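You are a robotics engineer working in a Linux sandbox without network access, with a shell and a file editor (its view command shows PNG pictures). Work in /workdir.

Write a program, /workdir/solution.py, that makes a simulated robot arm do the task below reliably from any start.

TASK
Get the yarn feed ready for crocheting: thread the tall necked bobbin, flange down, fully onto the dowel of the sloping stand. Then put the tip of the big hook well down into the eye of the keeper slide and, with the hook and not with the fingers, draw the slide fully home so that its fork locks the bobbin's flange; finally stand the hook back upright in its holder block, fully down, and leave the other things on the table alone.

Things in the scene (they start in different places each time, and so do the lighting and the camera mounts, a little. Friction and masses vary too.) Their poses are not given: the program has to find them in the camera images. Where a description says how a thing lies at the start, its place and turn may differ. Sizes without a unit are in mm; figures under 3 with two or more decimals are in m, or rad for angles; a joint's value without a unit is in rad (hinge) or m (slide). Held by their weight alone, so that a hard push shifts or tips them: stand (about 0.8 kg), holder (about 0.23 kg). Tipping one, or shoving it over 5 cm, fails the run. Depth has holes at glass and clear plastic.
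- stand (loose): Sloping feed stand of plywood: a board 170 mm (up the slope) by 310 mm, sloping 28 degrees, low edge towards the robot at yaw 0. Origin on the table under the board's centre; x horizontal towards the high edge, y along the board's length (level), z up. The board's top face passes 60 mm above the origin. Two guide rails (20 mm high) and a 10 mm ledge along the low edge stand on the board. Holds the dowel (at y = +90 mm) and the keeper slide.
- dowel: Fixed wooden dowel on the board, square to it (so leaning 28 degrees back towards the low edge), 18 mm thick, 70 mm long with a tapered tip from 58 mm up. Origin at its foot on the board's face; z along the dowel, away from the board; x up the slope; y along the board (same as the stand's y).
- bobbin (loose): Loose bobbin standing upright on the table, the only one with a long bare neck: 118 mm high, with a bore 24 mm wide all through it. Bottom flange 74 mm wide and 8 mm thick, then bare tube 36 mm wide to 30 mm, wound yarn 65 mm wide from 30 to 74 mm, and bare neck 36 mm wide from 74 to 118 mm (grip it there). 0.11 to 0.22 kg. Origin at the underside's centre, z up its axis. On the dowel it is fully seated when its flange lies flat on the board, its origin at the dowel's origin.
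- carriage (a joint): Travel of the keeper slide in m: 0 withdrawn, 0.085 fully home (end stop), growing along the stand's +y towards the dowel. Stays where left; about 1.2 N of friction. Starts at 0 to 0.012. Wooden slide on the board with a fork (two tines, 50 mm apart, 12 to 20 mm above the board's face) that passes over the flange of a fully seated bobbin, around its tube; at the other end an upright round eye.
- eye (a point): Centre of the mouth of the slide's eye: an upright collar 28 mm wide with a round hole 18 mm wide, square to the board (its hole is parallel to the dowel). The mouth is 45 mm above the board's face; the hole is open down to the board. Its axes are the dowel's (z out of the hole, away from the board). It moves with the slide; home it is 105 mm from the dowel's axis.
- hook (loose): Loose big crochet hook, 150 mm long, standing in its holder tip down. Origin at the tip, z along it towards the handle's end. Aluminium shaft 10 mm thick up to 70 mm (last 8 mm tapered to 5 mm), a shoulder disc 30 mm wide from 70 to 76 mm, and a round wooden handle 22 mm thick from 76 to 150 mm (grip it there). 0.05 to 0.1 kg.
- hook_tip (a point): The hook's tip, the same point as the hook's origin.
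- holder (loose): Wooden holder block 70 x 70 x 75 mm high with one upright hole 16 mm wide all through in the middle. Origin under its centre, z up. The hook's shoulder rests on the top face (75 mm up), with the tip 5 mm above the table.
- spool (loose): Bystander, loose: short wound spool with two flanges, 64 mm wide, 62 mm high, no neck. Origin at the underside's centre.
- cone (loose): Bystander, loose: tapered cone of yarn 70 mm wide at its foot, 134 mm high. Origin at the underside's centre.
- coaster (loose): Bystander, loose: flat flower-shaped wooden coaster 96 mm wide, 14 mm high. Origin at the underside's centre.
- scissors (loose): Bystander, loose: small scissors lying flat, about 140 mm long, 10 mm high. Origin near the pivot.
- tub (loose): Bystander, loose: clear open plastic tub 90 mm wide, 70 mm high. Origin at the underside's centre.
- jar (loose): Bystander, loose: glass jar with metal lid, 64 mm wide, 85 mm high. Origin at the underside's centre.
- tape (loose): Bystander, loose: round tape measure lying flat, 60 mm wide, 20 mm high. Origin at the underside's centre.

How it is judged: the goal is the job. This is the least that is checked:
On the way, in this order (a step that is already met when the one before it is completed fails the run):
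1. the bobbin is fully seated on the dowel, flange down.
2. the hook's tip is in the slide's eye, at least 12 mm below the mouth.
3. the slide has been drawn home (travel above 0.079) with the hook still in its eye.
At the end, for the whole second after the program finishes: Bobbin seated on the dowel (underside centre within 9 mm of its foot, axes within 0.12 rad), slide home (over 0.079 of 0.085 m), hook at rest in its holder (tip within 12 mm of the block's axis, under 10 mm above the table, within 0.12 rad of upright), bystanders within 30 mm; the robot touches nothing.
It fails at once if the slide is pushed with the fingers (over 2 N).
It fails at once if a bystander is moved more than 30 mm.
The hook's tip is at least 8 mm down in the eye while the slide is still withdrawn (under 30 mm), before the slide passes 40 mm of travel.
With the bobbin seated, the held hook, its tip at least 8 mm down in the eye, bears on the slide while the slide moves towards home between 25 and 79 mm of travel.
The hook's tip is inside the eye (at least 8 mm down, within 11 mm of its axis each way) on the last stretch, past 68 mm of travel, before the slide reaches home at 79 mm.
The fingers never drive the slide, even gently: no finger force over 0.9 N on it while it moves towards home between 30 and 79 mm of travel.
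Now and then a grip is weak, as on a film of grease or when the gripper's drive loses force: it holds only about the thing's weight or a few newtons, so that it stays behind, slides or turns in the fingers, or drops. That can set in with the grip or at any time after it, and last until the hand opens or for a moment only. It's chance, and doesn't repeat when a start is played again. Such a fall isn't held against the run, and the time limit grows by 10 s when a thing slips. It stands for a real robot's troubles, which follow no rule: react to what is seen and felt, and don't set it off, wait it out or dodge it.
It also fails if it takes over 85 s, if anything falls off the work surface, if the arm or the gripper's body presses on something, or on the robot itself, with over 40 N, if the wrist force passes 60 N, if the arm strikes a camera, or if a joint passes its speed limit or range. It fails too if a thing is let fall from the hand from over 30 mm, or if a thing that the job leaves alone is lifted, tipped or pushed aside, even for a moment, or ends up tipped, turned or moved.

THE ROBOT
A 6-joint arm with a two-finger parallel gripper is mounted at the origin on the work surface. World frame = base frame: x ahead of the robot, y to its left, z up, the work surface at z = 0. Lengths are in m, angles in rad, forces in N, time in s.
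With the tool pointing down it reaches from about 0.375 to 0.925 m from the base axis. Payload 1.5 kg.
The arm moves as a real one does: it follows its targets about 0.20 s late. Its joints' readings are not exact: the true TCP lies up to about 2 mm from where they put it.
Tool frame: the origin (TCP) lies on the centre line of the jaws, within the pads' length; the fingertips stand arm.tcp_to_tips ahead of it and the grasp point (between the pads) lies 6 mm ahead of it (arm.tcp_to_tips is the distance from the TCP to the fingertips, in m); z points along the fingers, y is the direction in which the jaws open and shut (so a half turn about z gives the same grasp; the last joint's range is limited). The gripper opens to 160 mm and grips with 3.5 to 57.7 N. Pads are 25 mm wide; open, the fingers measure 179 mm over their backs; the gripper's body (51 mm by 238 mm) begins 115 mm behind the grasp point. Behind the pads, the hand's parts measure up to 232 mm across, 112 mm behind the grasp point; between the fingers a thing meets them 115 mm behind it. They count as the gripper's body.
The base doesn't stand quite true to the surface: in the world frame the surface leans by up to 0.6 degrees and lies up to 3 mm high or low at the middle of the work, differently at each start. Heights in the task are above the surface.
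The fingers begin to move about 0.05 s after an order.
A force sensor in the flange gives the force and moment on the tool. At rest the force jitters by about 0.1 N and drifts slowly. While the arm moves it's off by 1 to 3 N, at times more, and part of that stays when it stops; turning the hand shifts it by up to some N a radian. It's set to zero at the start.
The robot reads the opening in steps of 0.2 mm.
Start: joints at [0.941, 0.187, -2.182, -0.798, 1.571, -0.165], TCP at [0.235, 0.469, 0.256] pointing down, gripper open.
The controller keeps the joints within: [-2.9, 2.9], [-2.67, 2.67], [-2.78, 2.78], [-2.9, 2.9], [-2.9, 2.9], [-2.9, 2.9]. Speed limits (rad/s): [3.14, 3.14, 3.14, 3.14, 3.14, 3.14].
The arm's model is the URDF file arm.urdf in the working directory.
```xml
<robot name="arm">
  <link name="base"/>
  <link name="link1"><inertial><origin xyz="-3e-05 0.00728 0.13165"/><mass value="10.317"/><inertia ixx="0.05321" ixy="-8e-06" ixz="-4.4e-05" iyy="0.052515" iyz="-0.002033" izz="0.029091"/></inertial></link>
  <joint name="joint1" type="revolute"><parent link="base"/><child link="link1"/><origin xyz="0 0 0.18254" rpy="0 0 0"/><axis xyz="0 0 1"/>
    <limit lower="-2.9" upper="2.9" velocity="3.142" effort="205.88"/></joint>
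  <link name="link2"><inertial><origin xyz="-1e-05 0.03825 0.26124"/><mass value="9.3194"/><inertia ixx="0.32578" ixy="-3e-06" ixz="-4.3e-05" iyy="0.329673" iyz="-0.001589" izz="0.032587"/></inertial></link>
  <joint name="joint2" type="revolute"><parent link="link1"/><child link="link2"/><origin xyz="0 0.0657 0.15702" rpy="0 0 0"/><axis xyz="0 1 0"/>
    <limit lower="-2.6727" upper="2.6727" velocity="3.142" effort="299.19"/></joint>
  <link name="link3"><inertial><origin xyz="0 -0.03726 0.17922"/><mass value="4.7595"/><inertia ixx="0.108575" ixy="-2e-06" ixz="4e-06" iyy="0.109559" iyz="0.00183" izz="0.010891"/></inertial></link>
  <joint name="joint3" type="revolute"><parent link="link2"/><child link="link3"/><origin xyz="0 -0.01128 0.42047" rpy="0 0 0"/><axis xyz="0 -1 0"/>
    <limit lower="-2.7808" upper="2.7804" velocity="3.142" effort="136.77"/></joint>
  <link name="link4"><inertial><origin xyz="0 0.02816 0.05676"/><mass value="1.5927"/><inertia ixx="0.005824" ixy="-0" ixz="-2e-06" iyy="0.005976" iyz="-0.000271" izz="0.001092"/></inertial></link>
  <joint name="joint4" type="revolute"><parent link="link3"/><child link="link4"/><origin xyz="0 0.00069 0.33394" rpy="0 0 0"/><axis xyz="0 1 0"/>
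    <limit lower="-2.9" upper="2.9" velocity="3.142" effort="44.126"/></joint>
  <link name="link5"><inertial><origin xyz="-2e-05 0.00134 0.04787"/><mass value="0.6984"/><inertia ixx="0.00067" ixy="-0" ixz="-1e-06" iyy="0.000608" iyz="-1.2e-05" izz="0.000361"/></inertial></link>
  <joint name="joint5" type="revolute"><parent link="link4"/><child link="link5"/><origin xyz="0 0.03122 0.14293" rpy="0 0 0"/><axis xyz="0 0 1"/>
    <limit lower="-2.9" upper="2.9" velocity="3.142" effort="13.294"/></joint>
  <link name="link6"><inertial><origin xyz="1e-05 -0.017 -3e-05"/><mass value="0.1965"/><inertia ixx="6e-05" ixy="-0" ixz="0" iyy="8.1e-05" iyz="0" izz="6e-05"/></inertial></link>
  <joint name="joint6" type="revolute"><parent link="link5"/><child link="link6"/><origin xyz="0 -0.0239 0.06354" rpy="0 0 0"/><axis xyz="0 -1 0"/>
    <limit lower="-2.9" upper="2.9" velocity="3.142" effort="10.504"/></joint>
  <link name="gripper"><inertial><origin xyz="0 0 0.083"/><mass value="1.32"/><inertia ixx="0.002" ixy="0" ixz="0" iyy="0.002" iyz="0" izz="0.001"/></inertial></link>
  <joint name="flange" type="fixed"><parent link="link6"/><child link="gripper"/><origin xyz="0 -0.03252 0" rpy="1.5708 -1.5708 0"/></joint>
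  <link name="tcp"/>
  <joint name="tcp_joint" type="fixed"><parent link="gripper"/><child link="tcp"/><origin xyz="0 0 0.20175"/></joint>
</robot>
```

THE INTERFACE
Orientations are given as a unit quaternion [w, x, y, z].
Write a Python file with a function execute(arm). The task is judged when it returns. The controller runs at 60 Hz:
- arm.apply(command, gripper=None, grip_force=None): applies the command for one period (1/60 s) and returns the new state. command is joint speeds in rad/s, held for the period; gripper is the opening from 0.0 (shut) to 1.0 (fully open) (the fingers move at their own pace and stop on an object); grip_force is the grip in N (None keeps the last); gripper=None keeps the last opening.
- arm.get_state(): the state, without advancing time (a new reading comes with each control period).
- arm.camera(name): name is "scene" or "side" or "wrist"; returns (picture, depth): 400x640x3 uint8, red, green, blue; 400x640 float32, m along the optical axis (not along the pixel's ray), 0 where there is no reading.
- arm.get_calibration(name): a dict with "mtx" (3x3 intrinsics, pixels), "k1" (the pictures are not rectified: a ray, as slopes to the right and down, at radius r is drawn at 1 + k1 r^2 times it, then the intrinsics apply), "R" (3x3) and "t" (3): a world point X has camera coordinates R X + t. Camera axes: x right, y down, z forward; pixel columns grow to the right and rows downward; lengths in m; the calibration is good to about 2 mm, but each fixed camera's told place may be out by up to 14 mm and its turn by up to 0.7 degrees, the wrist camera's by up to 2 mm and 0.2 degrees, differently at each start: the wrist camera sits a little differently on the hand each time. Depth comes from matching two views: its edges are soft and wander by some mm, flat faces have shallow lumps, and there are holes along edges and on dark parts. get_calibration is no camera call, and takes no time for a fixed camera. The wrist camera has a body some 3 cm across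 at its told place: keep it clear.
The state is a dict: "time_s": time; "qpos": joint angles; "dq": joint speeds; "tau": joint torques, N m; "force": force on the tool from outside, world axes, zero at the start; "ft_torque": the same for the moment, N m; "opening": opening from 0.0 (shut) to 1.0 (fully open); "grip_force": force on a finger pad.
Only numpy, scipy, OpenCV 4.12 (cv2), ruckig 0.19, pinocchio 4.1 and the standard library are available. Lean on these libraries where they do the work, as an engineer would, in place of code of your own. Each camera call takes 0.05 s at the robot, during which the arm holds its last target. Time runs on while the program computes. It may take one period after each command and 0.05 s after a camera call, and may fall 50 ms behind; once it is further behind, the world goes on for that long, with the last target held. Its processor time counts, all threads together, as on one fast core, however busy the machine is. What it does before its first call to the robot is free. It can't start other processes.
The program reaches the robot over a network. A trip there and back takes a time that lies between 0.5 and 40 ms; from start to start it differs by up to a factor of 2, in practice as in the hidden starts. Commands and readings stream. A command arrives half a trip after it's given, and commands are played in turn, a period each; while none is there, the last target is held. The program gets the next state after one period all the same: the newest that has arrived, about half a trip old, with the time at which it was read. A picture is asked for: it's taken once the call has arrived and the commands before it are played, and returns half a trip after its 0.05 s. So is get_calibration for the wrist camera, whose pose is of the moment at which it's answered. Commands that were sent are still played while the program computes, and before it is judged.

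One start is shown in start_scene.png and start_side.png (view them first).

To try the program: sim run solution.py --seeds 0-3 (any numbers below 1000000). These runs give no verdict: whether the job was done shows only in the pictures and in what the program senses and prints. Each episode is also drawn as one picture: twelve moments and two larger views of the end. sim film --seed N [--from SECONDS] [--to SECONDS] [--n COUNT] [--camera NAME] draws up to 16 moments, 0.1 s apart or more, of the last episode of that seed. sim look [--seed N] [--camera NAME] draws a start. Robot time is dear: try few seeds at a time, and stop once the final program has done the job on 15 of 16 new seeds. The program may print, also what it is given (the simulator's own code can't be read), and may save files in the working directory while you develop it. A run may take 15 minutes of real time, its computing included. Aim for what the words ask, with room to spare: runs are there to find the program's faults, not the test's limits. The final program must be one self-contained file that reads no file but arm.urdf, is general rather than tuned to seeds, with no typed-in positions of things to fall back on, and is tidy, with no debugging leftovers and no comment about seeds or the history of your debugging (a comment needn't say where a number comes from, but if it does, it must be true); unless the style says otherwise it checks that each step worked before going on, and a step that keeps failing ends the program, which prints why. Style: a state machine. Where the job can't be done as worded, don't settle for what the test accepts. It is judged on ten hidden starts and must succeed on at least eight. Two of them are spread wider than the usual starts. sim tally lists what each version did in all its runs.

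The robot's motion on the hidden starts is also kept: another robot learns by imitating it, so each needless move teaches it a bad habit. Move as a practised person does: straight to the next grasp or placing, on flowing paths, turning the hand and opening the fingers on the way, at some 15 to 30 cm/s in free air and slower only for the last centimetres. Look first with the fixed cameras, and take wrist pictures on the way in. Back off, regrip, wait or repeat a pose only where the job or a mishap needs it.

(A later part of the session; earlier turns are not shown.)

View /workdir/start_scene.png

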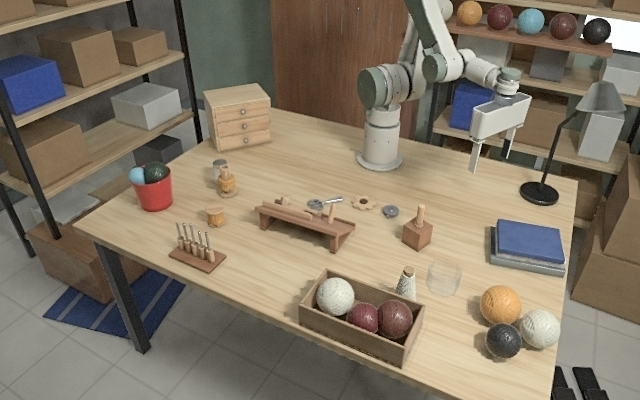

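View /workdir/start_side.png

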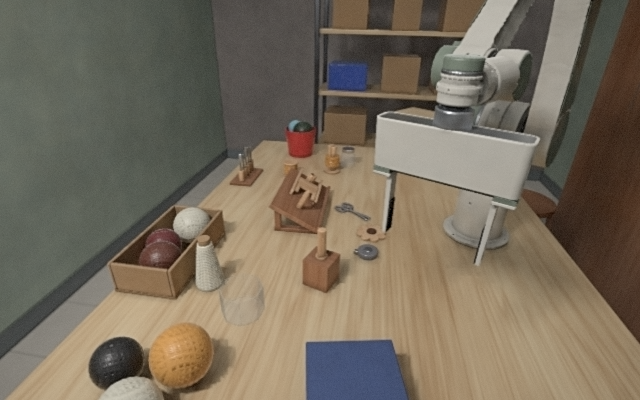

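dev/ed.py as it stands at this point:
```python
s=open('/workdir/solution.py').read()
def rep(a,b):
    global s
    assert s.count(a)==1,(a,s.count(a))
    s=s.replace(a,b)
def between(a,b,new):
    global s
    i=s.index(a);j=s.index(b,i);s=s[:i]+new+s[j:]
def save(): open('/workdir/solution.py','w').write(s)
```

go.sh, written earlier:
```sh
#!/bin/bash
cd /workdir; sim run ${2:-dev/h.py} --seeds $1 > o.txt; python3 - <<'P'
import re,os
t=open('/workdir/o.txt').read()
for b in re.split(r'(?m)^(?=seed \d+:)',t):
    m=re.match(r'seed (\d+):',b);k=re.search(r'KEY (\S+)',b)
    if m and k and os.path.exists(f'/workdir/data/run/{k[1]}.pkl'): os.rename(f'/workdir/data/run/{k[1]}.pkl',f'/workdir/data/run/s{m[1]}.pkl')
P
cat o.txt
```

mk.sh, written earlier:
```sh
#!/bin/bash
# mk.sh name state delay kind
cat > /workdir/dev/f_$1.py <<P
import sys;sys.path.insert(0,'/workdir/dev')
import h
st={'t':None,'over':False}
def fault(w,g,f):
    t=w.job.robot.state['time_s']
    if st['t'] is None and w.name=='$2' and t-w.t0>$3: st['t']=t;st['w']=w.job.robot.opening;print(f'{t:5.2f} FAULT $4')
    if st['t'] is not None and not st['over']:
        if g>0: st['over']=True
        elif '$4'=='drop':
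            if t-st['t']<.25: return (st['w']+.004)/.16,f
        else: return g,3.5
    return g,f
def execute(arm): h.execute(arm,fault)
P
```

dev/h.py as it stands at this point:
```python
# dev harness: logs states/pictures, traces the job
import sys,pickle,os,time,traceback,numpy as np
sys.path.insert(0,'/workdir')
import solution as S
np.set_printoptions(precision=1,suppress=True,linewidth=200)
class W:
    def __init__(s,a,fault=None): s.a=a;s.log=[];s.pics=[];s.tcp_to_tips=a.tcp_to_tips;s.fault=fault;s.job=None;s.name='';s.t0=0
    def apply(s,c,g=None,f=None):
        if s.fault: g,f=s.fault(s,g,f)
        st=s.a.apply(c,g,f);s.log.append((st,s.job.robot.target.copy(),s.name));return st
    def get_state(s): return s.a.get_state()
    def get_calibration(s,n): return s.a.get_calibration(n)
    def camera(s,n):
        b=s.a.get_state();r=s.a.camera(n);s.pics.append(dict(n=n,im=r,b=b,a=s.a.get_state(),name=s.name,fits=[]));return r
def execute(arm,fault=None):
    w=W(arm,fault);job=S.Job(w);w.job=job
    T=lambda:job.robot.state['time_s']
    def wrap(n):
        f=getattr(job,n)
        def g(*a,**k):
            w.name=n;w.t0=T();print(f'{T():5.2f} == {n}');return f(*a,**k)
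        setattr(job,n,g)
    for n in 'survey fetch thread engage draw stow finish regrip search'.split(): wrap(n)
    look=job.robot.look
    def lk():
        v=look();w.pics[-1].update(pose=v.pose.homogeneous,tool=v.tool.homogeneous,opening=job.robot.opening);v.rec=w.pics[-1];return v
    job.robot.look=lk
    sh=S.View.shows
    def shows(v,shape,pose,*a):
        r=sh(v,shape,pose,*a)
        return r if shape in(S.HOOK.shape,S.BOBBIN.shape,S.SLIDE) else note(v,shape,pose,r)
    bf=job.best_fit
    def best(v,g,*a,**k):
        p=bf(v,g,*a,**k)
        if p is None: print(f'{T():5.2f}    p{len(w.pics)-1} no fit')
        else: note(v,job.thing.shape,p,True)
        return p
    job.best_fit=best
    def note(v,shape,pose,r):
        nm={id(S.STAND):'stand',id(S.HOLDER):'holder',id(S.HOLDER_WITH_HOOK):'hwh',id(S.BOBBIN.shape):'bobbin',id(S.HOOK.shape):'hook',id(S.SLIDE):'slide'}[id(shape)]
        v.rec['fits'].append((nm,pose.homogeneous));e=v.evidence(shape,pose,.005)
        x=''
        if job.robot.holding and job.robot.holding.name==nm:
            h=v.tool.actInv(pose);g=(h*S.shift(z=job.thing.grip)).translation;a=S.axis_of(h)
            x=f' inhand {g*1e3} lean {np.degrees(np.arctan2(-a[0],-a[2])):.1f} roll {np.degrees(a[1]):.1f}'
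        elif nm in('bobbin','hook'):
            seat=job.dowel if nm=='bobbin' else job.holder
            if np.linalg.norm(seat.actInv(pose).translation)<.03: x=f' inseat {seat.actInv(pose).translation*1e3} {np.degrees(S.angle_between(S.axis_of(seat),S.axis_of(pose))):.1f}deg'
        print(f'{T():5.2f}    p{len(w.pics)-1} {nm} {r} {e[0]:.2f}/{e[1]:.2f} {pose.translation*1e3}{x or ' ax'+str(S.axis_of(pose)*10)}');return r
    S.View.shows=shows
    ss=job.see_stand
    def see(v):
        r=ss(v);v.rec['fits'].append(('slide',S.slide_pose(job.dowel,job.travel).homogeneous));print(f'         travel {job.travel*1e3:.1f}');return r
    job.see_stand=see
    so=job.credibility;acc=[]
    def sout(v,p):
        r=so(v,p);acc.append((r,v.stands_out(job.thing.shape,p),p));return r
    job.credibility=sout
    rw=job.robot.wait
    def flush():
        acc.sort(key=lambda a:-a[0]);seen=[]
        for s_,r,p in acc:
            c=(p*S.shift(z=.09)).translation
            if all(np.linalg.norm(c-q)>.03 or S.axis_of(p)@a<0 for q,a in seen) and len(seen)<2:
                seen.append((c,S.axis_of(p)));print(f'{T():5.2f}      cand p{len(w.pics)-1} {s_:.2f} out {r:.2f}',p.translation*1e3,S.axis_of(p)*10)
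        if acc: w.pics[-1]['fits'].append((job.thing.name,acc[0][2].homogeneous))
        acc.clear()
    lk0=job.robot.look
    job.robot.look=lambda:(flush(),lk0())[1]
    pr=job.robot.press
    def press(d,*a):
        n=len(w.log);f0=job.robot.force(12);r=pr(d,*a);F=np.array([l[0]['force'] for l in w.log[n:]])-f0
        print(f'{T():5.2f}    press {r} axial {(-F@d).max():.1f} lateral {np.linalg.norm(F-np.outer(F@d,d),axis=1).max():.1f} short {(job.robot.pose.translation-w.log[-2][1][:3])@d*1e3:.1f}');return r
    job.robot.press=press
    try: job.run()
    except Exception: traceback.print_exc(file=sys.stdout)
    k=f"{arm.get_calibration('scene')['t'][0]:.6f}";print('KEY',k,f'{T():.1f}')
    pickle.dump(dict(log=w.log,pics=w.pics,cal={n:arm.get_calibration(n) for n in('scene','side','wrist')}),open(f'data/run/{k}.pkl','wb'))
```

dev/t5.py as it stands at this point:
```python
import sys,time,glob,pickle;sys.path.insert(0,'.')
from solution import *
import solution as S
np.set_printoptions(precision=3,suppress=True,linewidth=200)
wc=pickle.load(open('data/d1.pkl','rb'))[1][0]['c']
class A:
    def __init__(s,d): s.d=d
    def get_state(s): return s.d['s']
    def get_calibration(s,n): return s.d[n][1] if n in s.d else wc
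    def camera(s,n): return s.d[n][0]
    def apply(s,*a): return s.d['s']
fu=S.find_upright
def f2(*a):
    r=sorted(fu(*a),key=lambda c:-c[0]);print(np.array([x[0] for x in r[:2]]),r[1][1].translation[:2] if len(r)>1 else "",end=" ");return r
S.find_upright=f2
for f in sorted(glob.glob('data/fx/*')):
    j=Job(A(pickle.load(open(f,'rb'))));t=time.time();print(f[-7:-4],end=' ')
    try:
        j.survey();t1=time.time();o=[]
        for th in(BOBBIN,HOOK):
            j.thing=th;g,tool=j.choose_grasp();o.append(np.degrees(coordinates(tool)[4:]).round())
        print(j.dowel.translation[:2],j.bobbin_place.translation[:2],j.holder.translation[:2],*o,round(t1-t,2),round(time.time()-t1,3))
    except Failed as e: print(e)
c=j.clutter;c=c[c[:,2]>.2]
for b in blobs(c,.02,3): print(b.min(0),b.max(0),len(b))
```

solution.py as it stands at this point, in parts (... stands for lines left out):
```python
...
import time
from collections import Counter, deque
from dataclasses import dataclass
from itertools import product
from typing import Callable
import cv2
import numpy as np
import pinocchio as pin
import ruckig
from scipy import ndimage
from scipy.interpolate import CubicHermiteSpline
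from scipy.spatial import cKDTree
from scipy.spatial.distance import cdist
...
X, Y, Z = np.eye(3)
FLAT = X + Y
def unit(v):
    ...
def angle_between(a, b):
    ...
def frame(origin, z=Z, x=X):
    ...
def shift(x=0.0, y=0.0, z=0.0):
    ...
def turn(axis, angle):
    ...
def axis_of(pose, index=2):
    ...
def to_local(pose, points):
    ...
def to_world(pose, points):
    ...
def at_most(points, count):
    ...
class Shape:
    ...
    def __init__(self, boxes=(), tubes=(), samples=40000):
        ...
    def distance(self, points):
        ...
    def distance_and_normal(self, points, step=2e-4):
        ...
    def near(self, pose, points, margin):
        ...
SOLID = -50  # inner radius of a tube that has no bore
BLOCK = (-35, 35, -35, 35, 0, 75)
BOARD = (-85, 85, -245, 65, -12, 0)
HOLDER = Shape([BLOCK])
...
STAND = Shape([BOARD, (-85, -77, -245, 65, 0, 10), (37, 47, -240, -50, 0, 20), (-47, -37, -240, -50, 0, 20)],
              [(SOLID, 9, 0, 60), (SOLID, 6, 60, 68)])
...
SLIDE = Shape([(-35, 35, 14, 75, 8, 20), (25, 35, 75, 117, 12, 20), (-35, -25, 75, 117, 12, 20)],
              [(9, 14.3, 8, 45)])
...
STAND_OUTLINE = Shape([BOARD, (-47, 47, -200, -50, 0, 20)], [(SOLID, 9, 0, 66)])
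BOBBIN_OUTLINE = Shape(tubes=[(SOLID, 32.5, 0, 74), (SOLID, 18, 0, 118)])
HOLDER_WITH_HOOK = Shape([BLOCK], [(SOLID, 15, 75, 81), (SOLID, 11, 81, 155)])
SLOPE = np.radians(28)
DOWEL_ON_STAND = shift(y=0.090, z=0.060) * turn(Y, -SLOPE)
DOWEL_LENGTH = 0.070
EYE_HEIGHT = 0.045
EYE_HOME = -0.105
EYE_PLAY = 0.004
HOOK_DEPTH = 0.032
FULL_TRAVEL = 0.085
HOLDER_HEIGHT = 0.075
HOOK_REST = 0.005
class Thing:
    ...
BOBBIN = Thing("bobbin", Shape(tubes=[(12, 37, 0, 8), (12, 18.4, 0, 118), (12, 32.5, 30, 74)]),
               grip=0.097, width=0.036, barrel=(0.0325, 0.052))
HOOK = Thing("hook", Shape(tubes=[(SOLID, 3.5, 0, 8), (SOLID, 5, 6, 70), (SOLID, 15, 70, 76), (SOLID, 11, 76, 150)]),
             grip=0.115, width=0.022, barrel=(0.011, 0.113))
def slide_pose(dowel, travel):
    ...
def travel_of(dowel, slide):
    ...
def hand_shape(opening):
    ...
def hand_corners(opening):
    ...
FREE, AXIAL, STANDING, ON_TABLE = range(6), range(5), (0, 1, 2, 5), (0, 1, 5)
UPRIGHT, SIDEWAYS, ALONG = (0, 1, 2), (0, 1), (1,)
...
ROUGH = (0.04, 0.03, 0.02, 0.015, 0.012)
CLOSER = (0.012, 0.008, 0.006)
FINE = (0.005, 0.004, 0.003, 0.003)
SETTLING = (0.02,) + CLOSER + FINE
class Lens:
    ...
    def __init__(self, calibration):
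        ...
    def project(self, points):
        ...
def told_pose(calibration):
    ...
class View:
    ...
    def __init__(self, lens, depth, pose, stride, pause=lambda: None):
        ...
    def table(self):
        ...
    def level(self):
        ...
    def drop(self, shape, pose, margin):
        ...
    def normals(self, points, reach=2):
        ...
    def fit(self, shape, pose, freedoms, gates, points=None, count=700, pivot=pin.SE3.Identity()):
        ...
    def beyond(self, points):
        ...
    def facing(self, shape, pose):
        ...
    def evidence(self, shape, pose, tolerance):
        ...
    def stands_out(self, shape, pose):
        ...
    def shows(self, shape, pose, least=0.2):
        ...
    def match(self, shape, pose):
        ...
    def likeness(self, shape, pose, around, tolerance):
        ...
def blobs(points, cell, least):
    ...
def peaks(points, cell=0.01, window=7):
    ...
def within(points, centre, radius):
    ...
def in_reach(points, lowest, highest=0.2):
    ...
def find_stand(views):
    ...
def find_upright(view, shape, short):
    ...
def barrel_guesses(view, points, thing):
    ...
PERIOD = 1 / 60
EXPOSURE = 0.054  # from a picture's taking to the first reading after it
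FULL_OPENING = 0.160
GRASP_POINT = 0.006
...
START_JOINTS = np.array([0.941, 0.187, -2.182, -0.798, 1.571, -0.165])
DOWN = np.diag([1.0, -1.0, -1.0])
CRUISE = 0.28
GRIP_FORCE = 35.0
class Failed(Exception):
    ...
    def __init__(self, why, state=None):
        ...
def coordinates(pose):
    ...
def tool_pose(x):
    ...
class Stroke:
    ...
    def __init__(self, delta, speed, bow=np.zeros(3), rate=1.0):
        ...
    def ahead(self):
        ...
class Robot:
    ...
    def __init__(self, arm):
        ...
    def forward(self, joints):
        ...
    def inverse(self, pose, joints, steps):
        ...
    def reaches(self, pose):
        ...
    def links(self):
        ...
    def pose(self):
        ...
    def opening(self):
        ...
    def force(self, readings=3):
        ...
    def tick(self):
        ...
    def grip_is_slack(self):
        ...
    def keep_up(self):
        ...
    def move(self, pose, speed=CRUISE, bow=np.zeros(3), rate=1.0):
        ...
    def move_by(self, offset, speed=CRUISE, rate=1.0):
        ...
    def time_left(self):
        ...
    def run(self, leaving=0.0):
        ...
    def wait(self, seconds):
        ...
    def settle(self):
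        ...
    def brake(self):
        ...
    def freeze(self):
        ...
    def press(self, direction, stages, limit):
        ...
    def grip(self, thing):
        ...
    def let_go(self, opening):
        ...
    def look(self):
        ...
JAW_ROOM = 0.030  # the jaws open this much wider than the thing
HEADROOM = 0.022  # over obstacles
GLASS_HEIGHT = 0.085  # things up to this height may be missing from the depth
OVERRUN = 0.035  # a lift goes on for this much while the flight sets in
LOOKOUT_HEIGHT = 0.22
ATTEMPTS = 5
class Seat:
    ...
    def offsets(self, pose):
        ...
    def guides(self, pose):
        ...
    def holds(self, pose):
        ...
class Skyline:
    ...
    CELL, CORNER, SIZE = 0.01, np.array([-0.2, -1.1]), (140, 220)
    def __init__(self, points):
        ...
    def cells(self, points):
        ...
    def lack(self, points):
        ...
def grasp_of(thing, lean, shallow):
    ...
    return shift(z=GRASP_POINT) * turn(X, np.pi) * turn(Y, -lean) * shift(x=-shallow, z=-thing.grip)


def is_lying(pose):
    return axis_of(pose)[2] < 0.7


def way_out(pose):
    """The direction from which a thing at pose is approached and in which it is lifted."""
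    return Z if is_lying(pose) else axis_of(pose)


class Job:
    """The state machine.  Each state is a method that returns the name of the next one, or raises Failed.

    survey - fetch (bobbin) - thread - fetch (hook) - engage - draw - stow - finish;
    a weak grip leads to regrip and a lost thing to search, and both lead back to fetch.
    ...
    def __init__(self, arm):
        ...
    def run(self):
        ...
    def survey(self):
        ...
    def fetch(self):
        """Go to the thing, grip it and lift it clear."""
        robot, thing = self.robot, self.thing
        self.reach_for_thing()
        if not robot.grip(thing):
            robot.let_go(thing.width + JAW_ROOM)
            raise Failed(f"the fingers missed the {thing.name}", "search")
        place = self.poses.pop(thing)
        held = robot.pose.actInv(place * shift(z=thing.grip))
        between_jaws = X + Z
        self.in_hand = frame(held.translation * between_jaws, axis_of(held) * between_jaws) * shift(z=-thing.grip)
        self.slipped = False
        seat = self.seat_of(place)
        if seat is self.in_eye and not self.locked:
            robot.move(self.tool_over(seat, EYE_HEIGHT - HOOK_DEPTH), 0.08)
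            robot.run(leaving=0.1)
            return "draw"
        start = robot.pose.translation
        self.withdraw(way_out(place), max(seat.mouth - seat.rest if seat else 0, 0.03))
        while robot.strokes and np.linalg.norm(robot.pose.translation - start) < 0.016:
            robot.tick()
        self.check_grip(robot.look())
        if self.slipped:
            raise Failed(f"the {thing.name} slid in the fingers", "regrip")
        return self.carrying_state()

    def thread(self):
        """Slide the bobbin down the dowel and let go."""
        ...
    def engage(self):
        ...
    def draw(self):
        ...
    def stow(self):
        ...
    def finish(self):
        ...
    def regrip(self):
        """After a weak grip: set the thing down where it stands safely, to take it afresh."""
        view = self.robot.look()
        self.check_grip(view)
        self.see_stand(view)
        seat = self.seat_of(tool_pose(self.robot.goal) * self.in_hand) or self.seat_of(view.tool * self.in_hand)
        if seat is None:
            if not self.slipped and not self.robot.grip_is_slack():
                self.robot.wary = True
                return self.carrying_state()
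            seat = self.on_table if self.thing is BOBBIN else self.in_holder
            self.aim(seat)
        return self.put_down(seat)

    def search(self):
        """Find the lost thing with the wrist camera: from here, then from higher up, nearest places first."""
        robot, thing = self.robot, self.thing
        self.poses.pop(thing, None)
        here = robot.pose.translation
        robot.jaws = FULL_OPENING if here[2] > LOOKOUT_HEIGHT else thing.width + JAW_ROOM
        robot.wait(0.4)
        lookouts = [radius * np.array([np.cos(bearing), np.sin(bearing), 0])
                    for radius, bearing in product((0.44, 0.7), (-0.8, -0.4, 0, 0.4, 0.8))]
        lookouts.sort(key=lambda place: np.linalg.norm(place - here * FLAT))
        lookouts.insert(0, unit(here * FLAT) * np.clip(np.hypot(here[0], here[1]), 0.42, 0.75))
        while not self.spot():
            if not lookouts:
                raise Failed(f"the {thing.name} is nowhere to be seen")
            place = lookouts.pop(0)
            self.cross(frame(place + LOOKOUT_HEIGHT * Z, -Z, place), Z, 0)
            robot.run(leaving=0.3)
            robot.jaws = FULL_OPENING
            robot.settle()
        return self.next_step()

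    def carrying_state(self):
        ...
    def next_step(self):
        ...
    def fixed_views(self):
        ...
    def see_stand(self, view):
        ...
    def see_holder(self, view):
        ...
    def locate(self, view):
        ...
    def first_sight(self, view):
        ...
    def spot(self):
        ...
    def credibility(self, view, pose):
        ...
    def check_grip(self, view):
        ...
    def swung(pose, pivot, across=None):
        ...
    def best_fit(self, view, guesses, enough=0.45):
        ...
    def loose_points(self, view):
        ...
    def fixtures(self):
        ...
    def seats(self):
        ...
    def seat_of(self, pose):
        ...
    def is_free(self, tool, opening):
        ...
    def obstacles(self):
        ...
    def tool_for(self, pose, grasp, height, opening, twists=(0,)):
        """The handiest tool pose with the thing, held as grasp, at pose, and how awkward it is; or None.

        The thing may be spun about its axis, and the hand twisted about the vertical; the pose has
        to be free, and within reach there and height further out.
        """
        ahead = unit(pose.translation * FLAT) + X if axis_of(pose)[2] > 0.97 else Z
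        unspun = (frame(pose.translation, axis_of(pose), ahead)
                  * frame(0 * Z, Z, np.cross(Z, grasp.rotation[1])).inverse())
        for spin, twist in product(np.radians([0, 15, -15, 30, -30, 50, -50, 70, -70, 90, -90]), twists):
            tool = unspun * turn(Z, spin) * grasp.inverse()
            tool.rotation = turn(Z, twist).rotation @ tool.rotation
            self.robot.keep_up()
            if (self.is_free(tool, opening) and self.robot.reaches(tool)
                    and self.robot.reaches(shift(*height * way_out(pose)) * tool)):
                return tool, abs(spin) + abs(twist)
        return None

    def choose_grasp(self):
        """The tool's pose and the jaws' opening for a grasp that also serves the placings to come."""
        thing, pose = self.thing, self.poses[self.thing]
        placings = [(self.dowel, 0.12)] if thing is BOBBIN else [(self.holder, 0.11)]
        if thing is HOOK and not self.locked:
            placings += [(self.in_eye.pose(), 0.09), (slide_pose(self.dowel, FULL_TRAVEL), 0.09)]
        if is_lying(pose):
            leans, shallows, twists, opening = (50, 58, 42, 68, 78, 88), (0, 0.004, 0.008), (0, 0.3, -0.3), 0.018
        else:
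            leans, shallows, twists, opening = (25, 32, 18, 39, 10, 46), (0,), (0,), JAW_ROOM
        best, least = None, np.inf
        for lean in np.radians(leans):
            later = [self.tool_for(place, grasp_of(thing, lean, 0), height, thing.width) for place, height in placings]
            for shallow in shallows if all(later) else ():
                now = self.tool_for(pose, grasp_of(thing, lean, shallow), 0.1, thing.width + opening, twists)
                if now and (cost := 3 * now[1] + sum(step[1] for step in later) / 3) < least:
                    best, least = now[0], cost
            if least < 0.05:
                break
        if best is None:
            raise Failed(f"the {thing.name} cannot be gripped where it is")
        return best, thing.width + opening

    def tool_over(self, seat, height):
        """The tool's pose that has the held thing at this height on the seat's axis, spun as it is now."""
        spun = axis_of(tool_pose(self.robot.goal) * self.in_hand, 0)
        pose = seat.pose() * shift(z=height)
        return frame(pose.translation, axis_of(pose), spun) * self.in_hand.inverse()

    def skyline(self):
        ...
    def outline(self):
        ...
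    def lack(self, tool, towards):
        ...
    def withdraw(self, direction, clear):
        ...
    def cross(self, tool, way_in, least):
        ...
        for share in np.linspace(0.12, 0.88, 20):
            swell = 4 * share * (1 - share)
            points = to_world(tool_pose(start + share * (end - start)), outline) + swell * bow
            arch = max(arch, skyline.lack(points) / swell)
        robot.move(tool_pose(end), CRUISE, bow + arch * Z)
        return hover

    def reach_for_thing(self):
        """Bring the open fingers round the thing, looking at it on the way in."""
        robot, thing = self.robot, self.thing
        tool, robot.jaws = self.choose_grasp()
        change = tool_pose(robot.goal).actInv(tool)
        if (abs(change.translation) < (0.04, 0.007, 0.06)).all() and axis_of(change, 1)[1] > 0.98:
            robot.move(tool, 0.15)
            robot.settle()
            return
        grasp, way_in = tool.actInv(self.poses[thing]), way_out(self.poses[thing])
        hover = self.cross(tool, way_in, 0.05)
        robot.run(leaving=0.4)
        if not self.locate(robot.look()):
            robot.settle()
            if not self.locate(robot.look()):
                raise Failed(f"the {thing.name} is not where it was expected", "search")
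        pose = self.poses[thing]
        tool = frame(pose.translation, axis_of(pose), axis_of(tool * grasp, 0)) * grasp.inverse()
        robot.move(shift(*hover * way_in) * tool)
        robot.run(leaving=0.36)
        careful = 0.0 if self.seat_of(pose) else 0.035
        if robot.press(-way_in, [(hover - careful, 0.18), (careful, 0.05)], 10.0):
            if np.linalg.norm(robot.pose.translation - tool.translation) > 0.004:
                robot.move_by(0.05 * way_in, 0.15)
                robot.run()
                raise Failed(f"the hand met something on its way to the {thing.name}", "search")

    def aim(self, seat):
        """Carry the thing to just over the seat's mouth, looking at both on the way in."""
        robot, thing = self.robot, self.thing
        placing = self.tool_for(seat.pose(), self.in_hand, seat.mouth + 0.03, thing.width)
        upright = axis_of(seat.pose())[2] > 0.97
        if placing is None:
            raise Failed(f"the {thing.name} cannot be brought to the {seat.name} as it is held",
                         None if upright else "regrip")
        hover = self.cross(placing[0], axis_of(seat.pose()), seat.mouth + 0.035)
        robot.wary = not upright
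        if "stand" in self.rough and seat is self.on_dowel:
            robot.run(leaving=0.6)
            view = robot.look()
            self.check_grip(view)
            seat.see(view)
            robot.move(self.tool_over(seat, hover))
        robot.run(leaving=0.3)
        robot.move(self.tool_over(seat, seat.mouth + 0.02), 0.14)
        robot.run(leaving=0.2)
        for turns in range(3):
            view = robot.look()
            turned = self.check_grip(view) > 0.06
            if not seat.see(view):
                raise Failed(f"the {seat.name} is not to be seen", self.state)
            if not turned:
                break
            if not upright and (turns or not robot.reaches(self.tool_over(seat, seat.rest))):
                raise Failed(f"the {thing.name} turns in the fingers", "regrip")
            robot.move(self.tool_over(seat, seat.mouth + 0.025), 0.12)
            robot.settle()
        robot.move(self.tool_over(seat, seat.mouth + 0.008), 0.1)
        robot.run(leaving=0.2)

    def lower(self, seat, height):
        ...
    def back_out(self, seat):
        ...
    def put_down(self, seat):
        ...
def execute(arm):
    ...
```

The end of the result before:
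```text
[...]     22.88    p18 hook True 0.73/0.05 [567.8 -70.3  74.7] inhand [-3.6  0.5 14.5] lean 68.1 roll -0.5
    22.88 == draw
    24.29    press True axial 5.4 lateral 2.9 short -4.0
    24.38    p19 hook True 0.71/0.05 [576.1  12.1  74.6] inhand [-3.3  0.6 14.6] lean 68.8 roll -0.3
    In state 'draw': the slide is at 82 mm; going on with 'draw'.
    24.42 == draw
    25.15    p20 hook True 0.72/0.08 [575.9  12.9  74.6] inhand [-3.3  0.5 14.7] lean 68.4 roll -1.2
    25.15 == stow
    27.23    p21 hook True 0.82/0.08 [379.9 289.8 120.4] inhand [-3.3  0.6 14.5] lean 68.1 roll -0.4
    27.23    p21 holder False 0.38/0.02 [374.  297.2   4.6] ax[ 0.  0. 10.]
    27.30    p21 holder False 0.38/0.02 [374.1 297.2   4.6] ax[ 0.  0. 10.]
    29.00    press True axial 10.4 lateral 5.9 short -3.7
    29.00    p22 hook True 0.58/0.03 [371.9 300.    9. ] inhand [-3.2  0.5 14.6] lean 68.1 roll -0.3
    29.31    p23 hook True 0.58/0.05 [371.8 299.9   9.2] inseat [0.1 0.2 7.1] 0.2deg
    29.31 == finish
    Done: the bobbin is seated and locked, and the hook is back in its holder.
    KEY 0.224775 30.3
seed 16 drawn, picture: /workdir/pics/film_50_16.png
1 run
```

```bash
cd /workdir; sed -i 's/^cat o.txt/cat o.txt; (echo "#### $2"; cat o.txt) >> all.log/' dev/go.sh; python3 - <<'E'
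import sys;sys.path.insert(0,'dev')
from ed import *
between('    def choose_grasp(self)','    def tool_over','''    def choose_grasp(self, pose, makeshift=False):
        """The tool's pose for gripping the thing at pose, or None.

        Unless it is a makeshift, the grasp also serves the placings to come.
        """
        thing = self.thing
        placings = [(self.dowel, 0.12)] if thing is BOBBIN else [(self.holder, 0.11)]
        if thing is HOOK and not self.locked:
            placings += [(self.in_eye.pose(), 0.09), (slide_pose(self.dowel, FULL_TRAVEL), 0.09)]
        if is_lying(pose):
            leans, shallows, twists = (50, 58, 42, 68, 78), (0, 0.004, 0.008), (0, 0.3, -0.3)
        else:
            leans, shallows, twists = (25, 32, 18, 39, 10, 46), (0,), (0,)
        if makeshift:
            leans, placings = (90, 105, 75, 120, 60, 135, 45, 25, 0, -25), []
        best, least = None, np.inf
        for lean in np.radians(leans):
            later = [self.tool_for(place, grasp_of(thing, lean, 0), height, thing.width) for place, height in placings]
            for shallow in shallows if all(later) else ():
                now = self.tool_for(pose, grasp_of(thing, lean, shallow), 0.08, opening_for(thing, pose), twists)
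                if now and (cost := 3 * now[1] + sum(step[1] for step in later) / 3) < least:
                    best, least = now[0], cost
            if least < 0.05:
                break
        return best

''')
rep('''def way_out(pose):''','''def opening_for(thing, pose):
    return thing.width + (0.6 if is_lying(pose) else 1) * JAW_ROOM


def way_out(pose):''')
rep('''        self.reach_for_thing()
''','''        tool = self.choose_grasp(self.poses[thing])
        makeshift = tool is None
        if makeshift and (tool := self.choose_grasp(self.poses[thing], makeshift)) is None:
            raise Failed(f"the {thing.name} cannot be gripped where it is")
        self.reach_for_thing(tool)
''')
rep('''"regrip")
        return self.carrying_state()

    def thread''','''"regrip")
        return "relocate" if makeshift else self.carrying_state()

    def thread''')
rep('''    def reach_for_thing(self):
        """Bring the open fingers round the thing, looking at it on the way in."""
        robot, thing = self.robot, self.thing
        tool, robot.jaws = self.choose_grasp()
''','''    def reach_for_thing(self, tool):
        """Bring the open fingers round the thing, looking at it on the way in and correcting tool."""
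        robot, thing = self.robot, self.thing
        robot.jaws = opening_for(thing, self.poses[thing])
''')
rep('None if upright else "regrip")','"relocate" if upright else "regrip")')
rep('''    def search(self):''','''    def relocate(self):
        """Lay a thing that is held uselessly at the bobbin's empty place, turned so that it can be gripped well."""
        robot, thing = self.robot, self.thing
        robot.wary = False
        opening = thing.width + 0.6 * JAW_ROOM
        middle = (self.bobbin_place * shift(z=thing.shape.high[0] + 0.003)).translation
        heading = unit(axis_of(robot.pose * self.in_hand) * FLAT)
        for angle in np.radians([0, 30, -30, 60, -60, 90, -90, 120, -120, 150, -150, 180]):
            pose = frame(middle, turn(Z, angle).rotation @ heading, Z) * shift(z=-thing.shape.high[2] / 2)
            if thing.shape.near(pose, self.obstacles(), 0.025).any():
                continue
            placing = self.tool_for(pose, self.in_hand, 0.08, opening)
            if placing and self.choose_grasp(pose) is not None:
                break
        else:
            raise Failed(f"there is no room to lay the {thing.name} down")
        hover = self.cross(placing[0], Z, 0.05)
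        robot.run(leaving=0.2)
        robot.press(-Z, [(hover - 0.03, 0.15), (0.03, 0.045)], 6.0)
        robot.let_go(opening)
        robot.move_by(0.07 * Z, 0.15)
        robot.run()
        return "search"

    def search(self):''')
rep("and both lead back to fetch.","and both lead back to fetch;\n    relocate helps with a fallen thing that lies awkwardly.")
rep("for spin, twist in product(np.radians([0, 15, -15, 30, -30, 50, -50, 70, -70, 90, -90]), twists):",
"spins = [0, 15, -15, 30, -30] + ([] if is_lying(pose) else [50, -50, 70, -70, 90, -90])\n        for spin, twist in product(np.radians(spins), twists):")
rep('''            if (self.is_free(tool, opening) and self.robot.reaches(tool)
                    and self.robot.reaches(shift(*height * way_out(pose)) * tool)):''','''            if (self.robot.reaches(tool) and self.robot.reaches(shift(*height * way_out(pose)) * tool)
                    and self.is_free(tool, opening)):''')
save()
E
sed -i 's/finish regrip/finish relocate regrip/' dev/h.py; sed -i 's/g,tool=j.choose_grasp()/tool=j.choose_grasp(j.poses[th])/' dev/t5.py; python3 dev/t5.py | cut -c1-4,50-150 | tail -8
F='travel|stand True|holder True|press False'; dev/go.sh 15 dev/f_e.py | grep -Ev "$F"; dev/mk.sh g thread 1.9 drop;  dev/go.sh 19 dev/f_g.py | grep -Ev "$F"
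```

```text
022 852 0.233] [0.605 0.14 ] [ 0.443 -0.219] [0.465 0.373] [ 25. -13.] [25. 19.] 0.23 0.014
023  0.834 -0.234] [0.533 0.125] [ 0.558 -0.366] [0.416 0.285] [ 25. -17.] [25. 17.] 0.27 0.017
024 113] [0.51 0.42] [ 0.425 -0.227] [25. 20.] [ 25. -14.] 0.27 0.015
025 853 0.221] [0.542 0.   ] [0.461 0.448] [ 0.334 -0.358] [25. 22.] [ 25. -23.] 0.25 0.013
026 .192 -0.788] [0.569 0.151] [ 0.439 -0.215] [0.576 0.363] [ 25. -13.] [25. 16.] 0.25 0.011
027 .084] [ 0.486 -0.217] [0.466 0.344] [ 25. -12.] [25. 18.] 0.25 0.014
[ 0.
[0.0
seed 15: ran (38.74 s, 0.21 s of it while the program computed)
  peaks (forces smoothed over 0.04 s; joint_speed as a share of its limit): {'wrist_N': 5.89, 'joint_speed': 0.57}
  printed:
     0.00 == survey
     0.00 == fetch
     3.09    p3 bobbin True 0.61/0.02 [431.8 295.   18.7] inhand [ 0.4 -1.1  6.3] lean 24.5 roll -0.1
     3.09 == thread
     3.64    p4 bobbin True 0.59/0.02 [450.4 292.4 107.3] inhand [ 0.3 -1.   6.4] lean 24.4 roll 0.0
     4.23    p5 bobbin True 0.59/0.02 [539.1 230.4 145.9] inhand [ 0.3 -1.2  6.4] lean 24.3 roll 0.1
     6.20    press True axial 6.5 lateral 1.8 short -1.1
     6.20    p6 bobbin True 0.60/0.01 [598.6 209.1  58.6] inhand [ 0.2 -1.   6.3] lean 23.8 roll 0.1
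     6.53    p7 bobbin True 0.61/0.03 [595.3 210.5  56.5] inseat [-3.8  0.9 -0.5] 0.4deg
     6.53 == fetch
     8.56    p8 hwh True 0.84/0.08 [ 461.  -245.2   -4.4] ax[ 0.  -0.1 10. ]
    10.43    p9 hook True 0.74/0.04 [ 458.6 -243.6   19.4] inhand [ 0.4 -1.4  6.2] lean 24.9 roll -0.5
    10.43 == engage
    12.00    p10 hook True 0.81/0.08 [518.5  20.8 127.8] inhand [ 0.4 -1.3  6. ] lean 24.9 roll -0.2
    13.43    p11 hook True 0.80/0.05 [550.4  32.7  69. ] inhand [ 0.5 -1.2  6.2] lean 24.7 roll -0.2
    13.43 == draw
    15.10    p12 hook True 0.76/0.07 [569.6 114.5  69.3] inhand [ 0.4 -1.4  6.2] lean 24.4 roll -0.4
    15.12 == stow
    16.12 FAULT drop
    In state 'stow': the hook slipped out of the fingers; going on with 'search'.
    16.53 == search
    18.32      cand p13 0.00 out 0.61 [ 459.1 -245.     0.6] [ 0.  -0.1 10. ]
    18.32      cand p13 0.00 out 0.70 [576.2 109.7  59.6] [-4.5  1.   8.9]
    18.68      cand p14 0.25 out 0.93 [421.8  42.6  16.7] [-8.6 -5.1 -0.5]
    18.68      cand p14 0.00 out 0.67 [ 458.8 -244.6   -0.2] [ 0.  -0.1 10. ]
    18.77 == fetch
    19.68      cand p15 0.25 out 0.92 [423.9  42.9  16.9] [-8.6 -5.  -0.5]
    19.68      cand p15 0.00 out 0.68 [ 458.8 -244.4   -0.2] [ 0.  -0.1 10. ]
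    19.68    p16 hook True 0.73/0.09 [421.4  41.2  17.5] ax[-8.6 -5.1 -0.6]
    22.13    p17 hook True 0.85/0.08 [416.7  40.6  34.9] inhand [ 2.7 -1.1 15. ] lean 119.9 roll -0.4
    22.13 == relocate
    26.32 == search
    26.72    p18 stand False 0.26/0.03 [600.7 210.   59.1] ax[-4.5  1.   8.9]
    27.14      cand p18 0.62 out 0.97 [500.7 330.3  18.7] [-8.7 -4.9 -0.6]
    27.14      cand p18 0.00 out 0.41 [ 261.5 -648.2   -8.3] [-0.3  0.3 10. ]
    27.14    p19 stand False 0.26/0.04 [600.6 209.7  59.2] ax[-4.5  1.   8.9]
    27.34 == fetch
    28.43      cand p19 0.66 out 0.95 [500.7 330.5  18.7] [-8.7 -4.9 -0.6]
    28.43      cand p19 0.00 out 0.10 [ 456.4 -245.9    1. ] [ 0.  -0.1 10. ]
    28.43    p20 hook True 0.86/0.14 [500.  330.   17.6] ax[-8.7 -4.9 -0.5]
    30.98    p21 hook True 0.83/0.10 [500.7 329.7  35.2] inhand [-1.  -1.1 15. ] lean 77.9 roll -0.8
    30.98 == stow
    34.15    p22 hook True 0.74/0.07 [ 459.8 -231.8  112.5] inhand [-1.  -1.1 14.9] lean 78.0 roll -0.3
    34.15    p22 holder False 0.20/0.06 [ 456.4 -246.3   -2.5] ax[ 0.  -0.1 10. ]
    34.15    p22 holder False 0.20/0.05 [ 456.4 -246.2   -2.5] ax[ 0.  -0.1 10. ]
    36.02    press True axial 6.9 lateral 2.9 short -1.9
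    36.02    p23 hook True 0.58/0.05 [ 455.7 -246.6    1.7] inhand [-1.3 -1.3 14.8] lean 77.9 roll -0.6
    36.43    p24 hook True 0.52/0.03 [ 455.7 -247.1   -5.6] inseat [-0.7 -1.3 -1.6] 0.5deg
    36.43 == finish
    Done: the bobbin is seated and locked, and the hook is back in its holder.
    KEY 0.210719 37.4
seed 15 drawn, picture: /workdir/pics/film_51_15.png
1 run
seed 19: ran (32.47 s, 0.21 s of it while the program computed)
  peaks (forces smoothed over 0.04 s; joint_speed as a share of its limit): {'wrist_N': 16.95, 'joint_speed': 0.6}
  printed:
     0.00 == survey
     0.00 == fetch
     5.12    p3 bobbin True 0.60/0.03 [ 487.2 -287.5   14.4] inhand [0.2 0.  6.4] lean 24.5 roll 0.2
     5.12 == thread
     6.82    p4 bobbin True 0.61/0.02 [465.4  25.  148.2] inhand [ 0.3 -0.1  6.3] lean 24.1 roll 0.0
     7.03 FAULT drop
    In state 'thread': the grip on the bobbin lost its force; going on with 'regrip'.
     7.14 == regrip
     7.34    p5 bobbin True 0.52/0.04 [460.5  95.8 138.3] inhand [ 0.8  0.3 22.9] lean 24.0 roll -0.5
    In state 'regrip': the bobbin slipped out of the fingers; going on with 'search'.
     7.44 == search
     9.08      cand p6 0.00 out 0.73 [497.2 163.4  58.7] [-4.6  1.   8.8]
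     9.08      cand p6 0.00 out 0.00 [ 490.5 -289.6   -2.6] [-0.1 -0.1 10. ]
     9.52      cand p7 0.31 out 0.75 [391.6 231.   34.4] [-4.   9.2 -0.7]
     9.52      cand p7 0.00 out 0.77 [492.7 161.3  56.9] [-5.1  0.6  8.6]
     9.66 == fetch
    11.19      cand p8 0.27 out 0.73 [391.6 230.7  34.6] [-4.   9.2 -0.7]
    11.19      cand p8 0.00 out 0.77 [497.6 162.   60.5] [-4.5  1.   8.9]
    11.19    p9 bobbin True 0.64/0.08 [393.5 230.4  33.4] ax[-4.1  9.1 -0.7]
    13.59    p10 bobbin True 0.65/0.05 [392.3 229.1  52.2] inhand [-0.  -0.4  6.7] lean 49.6 roll -0.7
    13.59 == thread
    15.37    p11 bobbin True 0.66/0.04 [454.  173.8 151.3] inhand [-0.  -0.3  6.6] lean 49.8 roll -0.5
    17.18    press True axial 9.6 lateral 2.5 short -1.7
    17.18    p12 bobbin True 0.68/0.03 [497.4 164.3  60.3] inhand [-0.  -0.2  6.6] lean 49.6 roll -0.5
    17.49    p13 bobbin True 0.68/0.03 [493.5 165.   58. ] inseat [-4.1  0.1  0.1] 0.4deg
    17.49 == fetch
    18.62    p14 hwh True 0.71/0.08 [577.7 346.1   1.8] ax[-0. -0. 10.]
    20.46    p15 hook True 0.73/0.06 [575.7 345.7  24.9] inhand [ 0.5 -0.1  6.6] lean 32.1 roll 0.3
    20.46 == engage
    22.50    p16 hook True 0.80/0.09 [429.2   5.8 143.4] inhand [ 0.5 -0.   6.5] lean 32.1 roll 0.4
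    23.93    p17 hook True 0.76/0.04 [450.7 -16.1  70.5] inhand [ 0.5 -0.2  6.5] lean 32.1 roll 0.3
    23.93 == draw
    25.52    p18 hook True 0.73/0.08 [470.9  70.1  70.9] inhand [ 0.5 -0.3  6.6] lean 32.5 roll 1.9
    25.52 == stow
    27.76    p19 hook True 0.77/0.09 [569.4 330.3 121.2] inhand [ 0.6 -0.2  6.6] lean 32.1 roll -0.0
    29.73    p20 hook True 0.72/0.02 [578.  345.    6.9] inhand [ 0.6 -0.1  6.5] lean 32.0 roll 0.1
    30.03    p21 hook True 0.70/0.06 [578.7 345.2   6.8] inseat [ 0.4 -1.2  4.3] 0.3deg
    30.03 == finish
    Done: the bobbin is seated and locked, and the hook is back in its holder.
    KEY 0.224080 31.1
seed 19 drawn, picture: /workdir/pics/film_52_19.png
1 run
```

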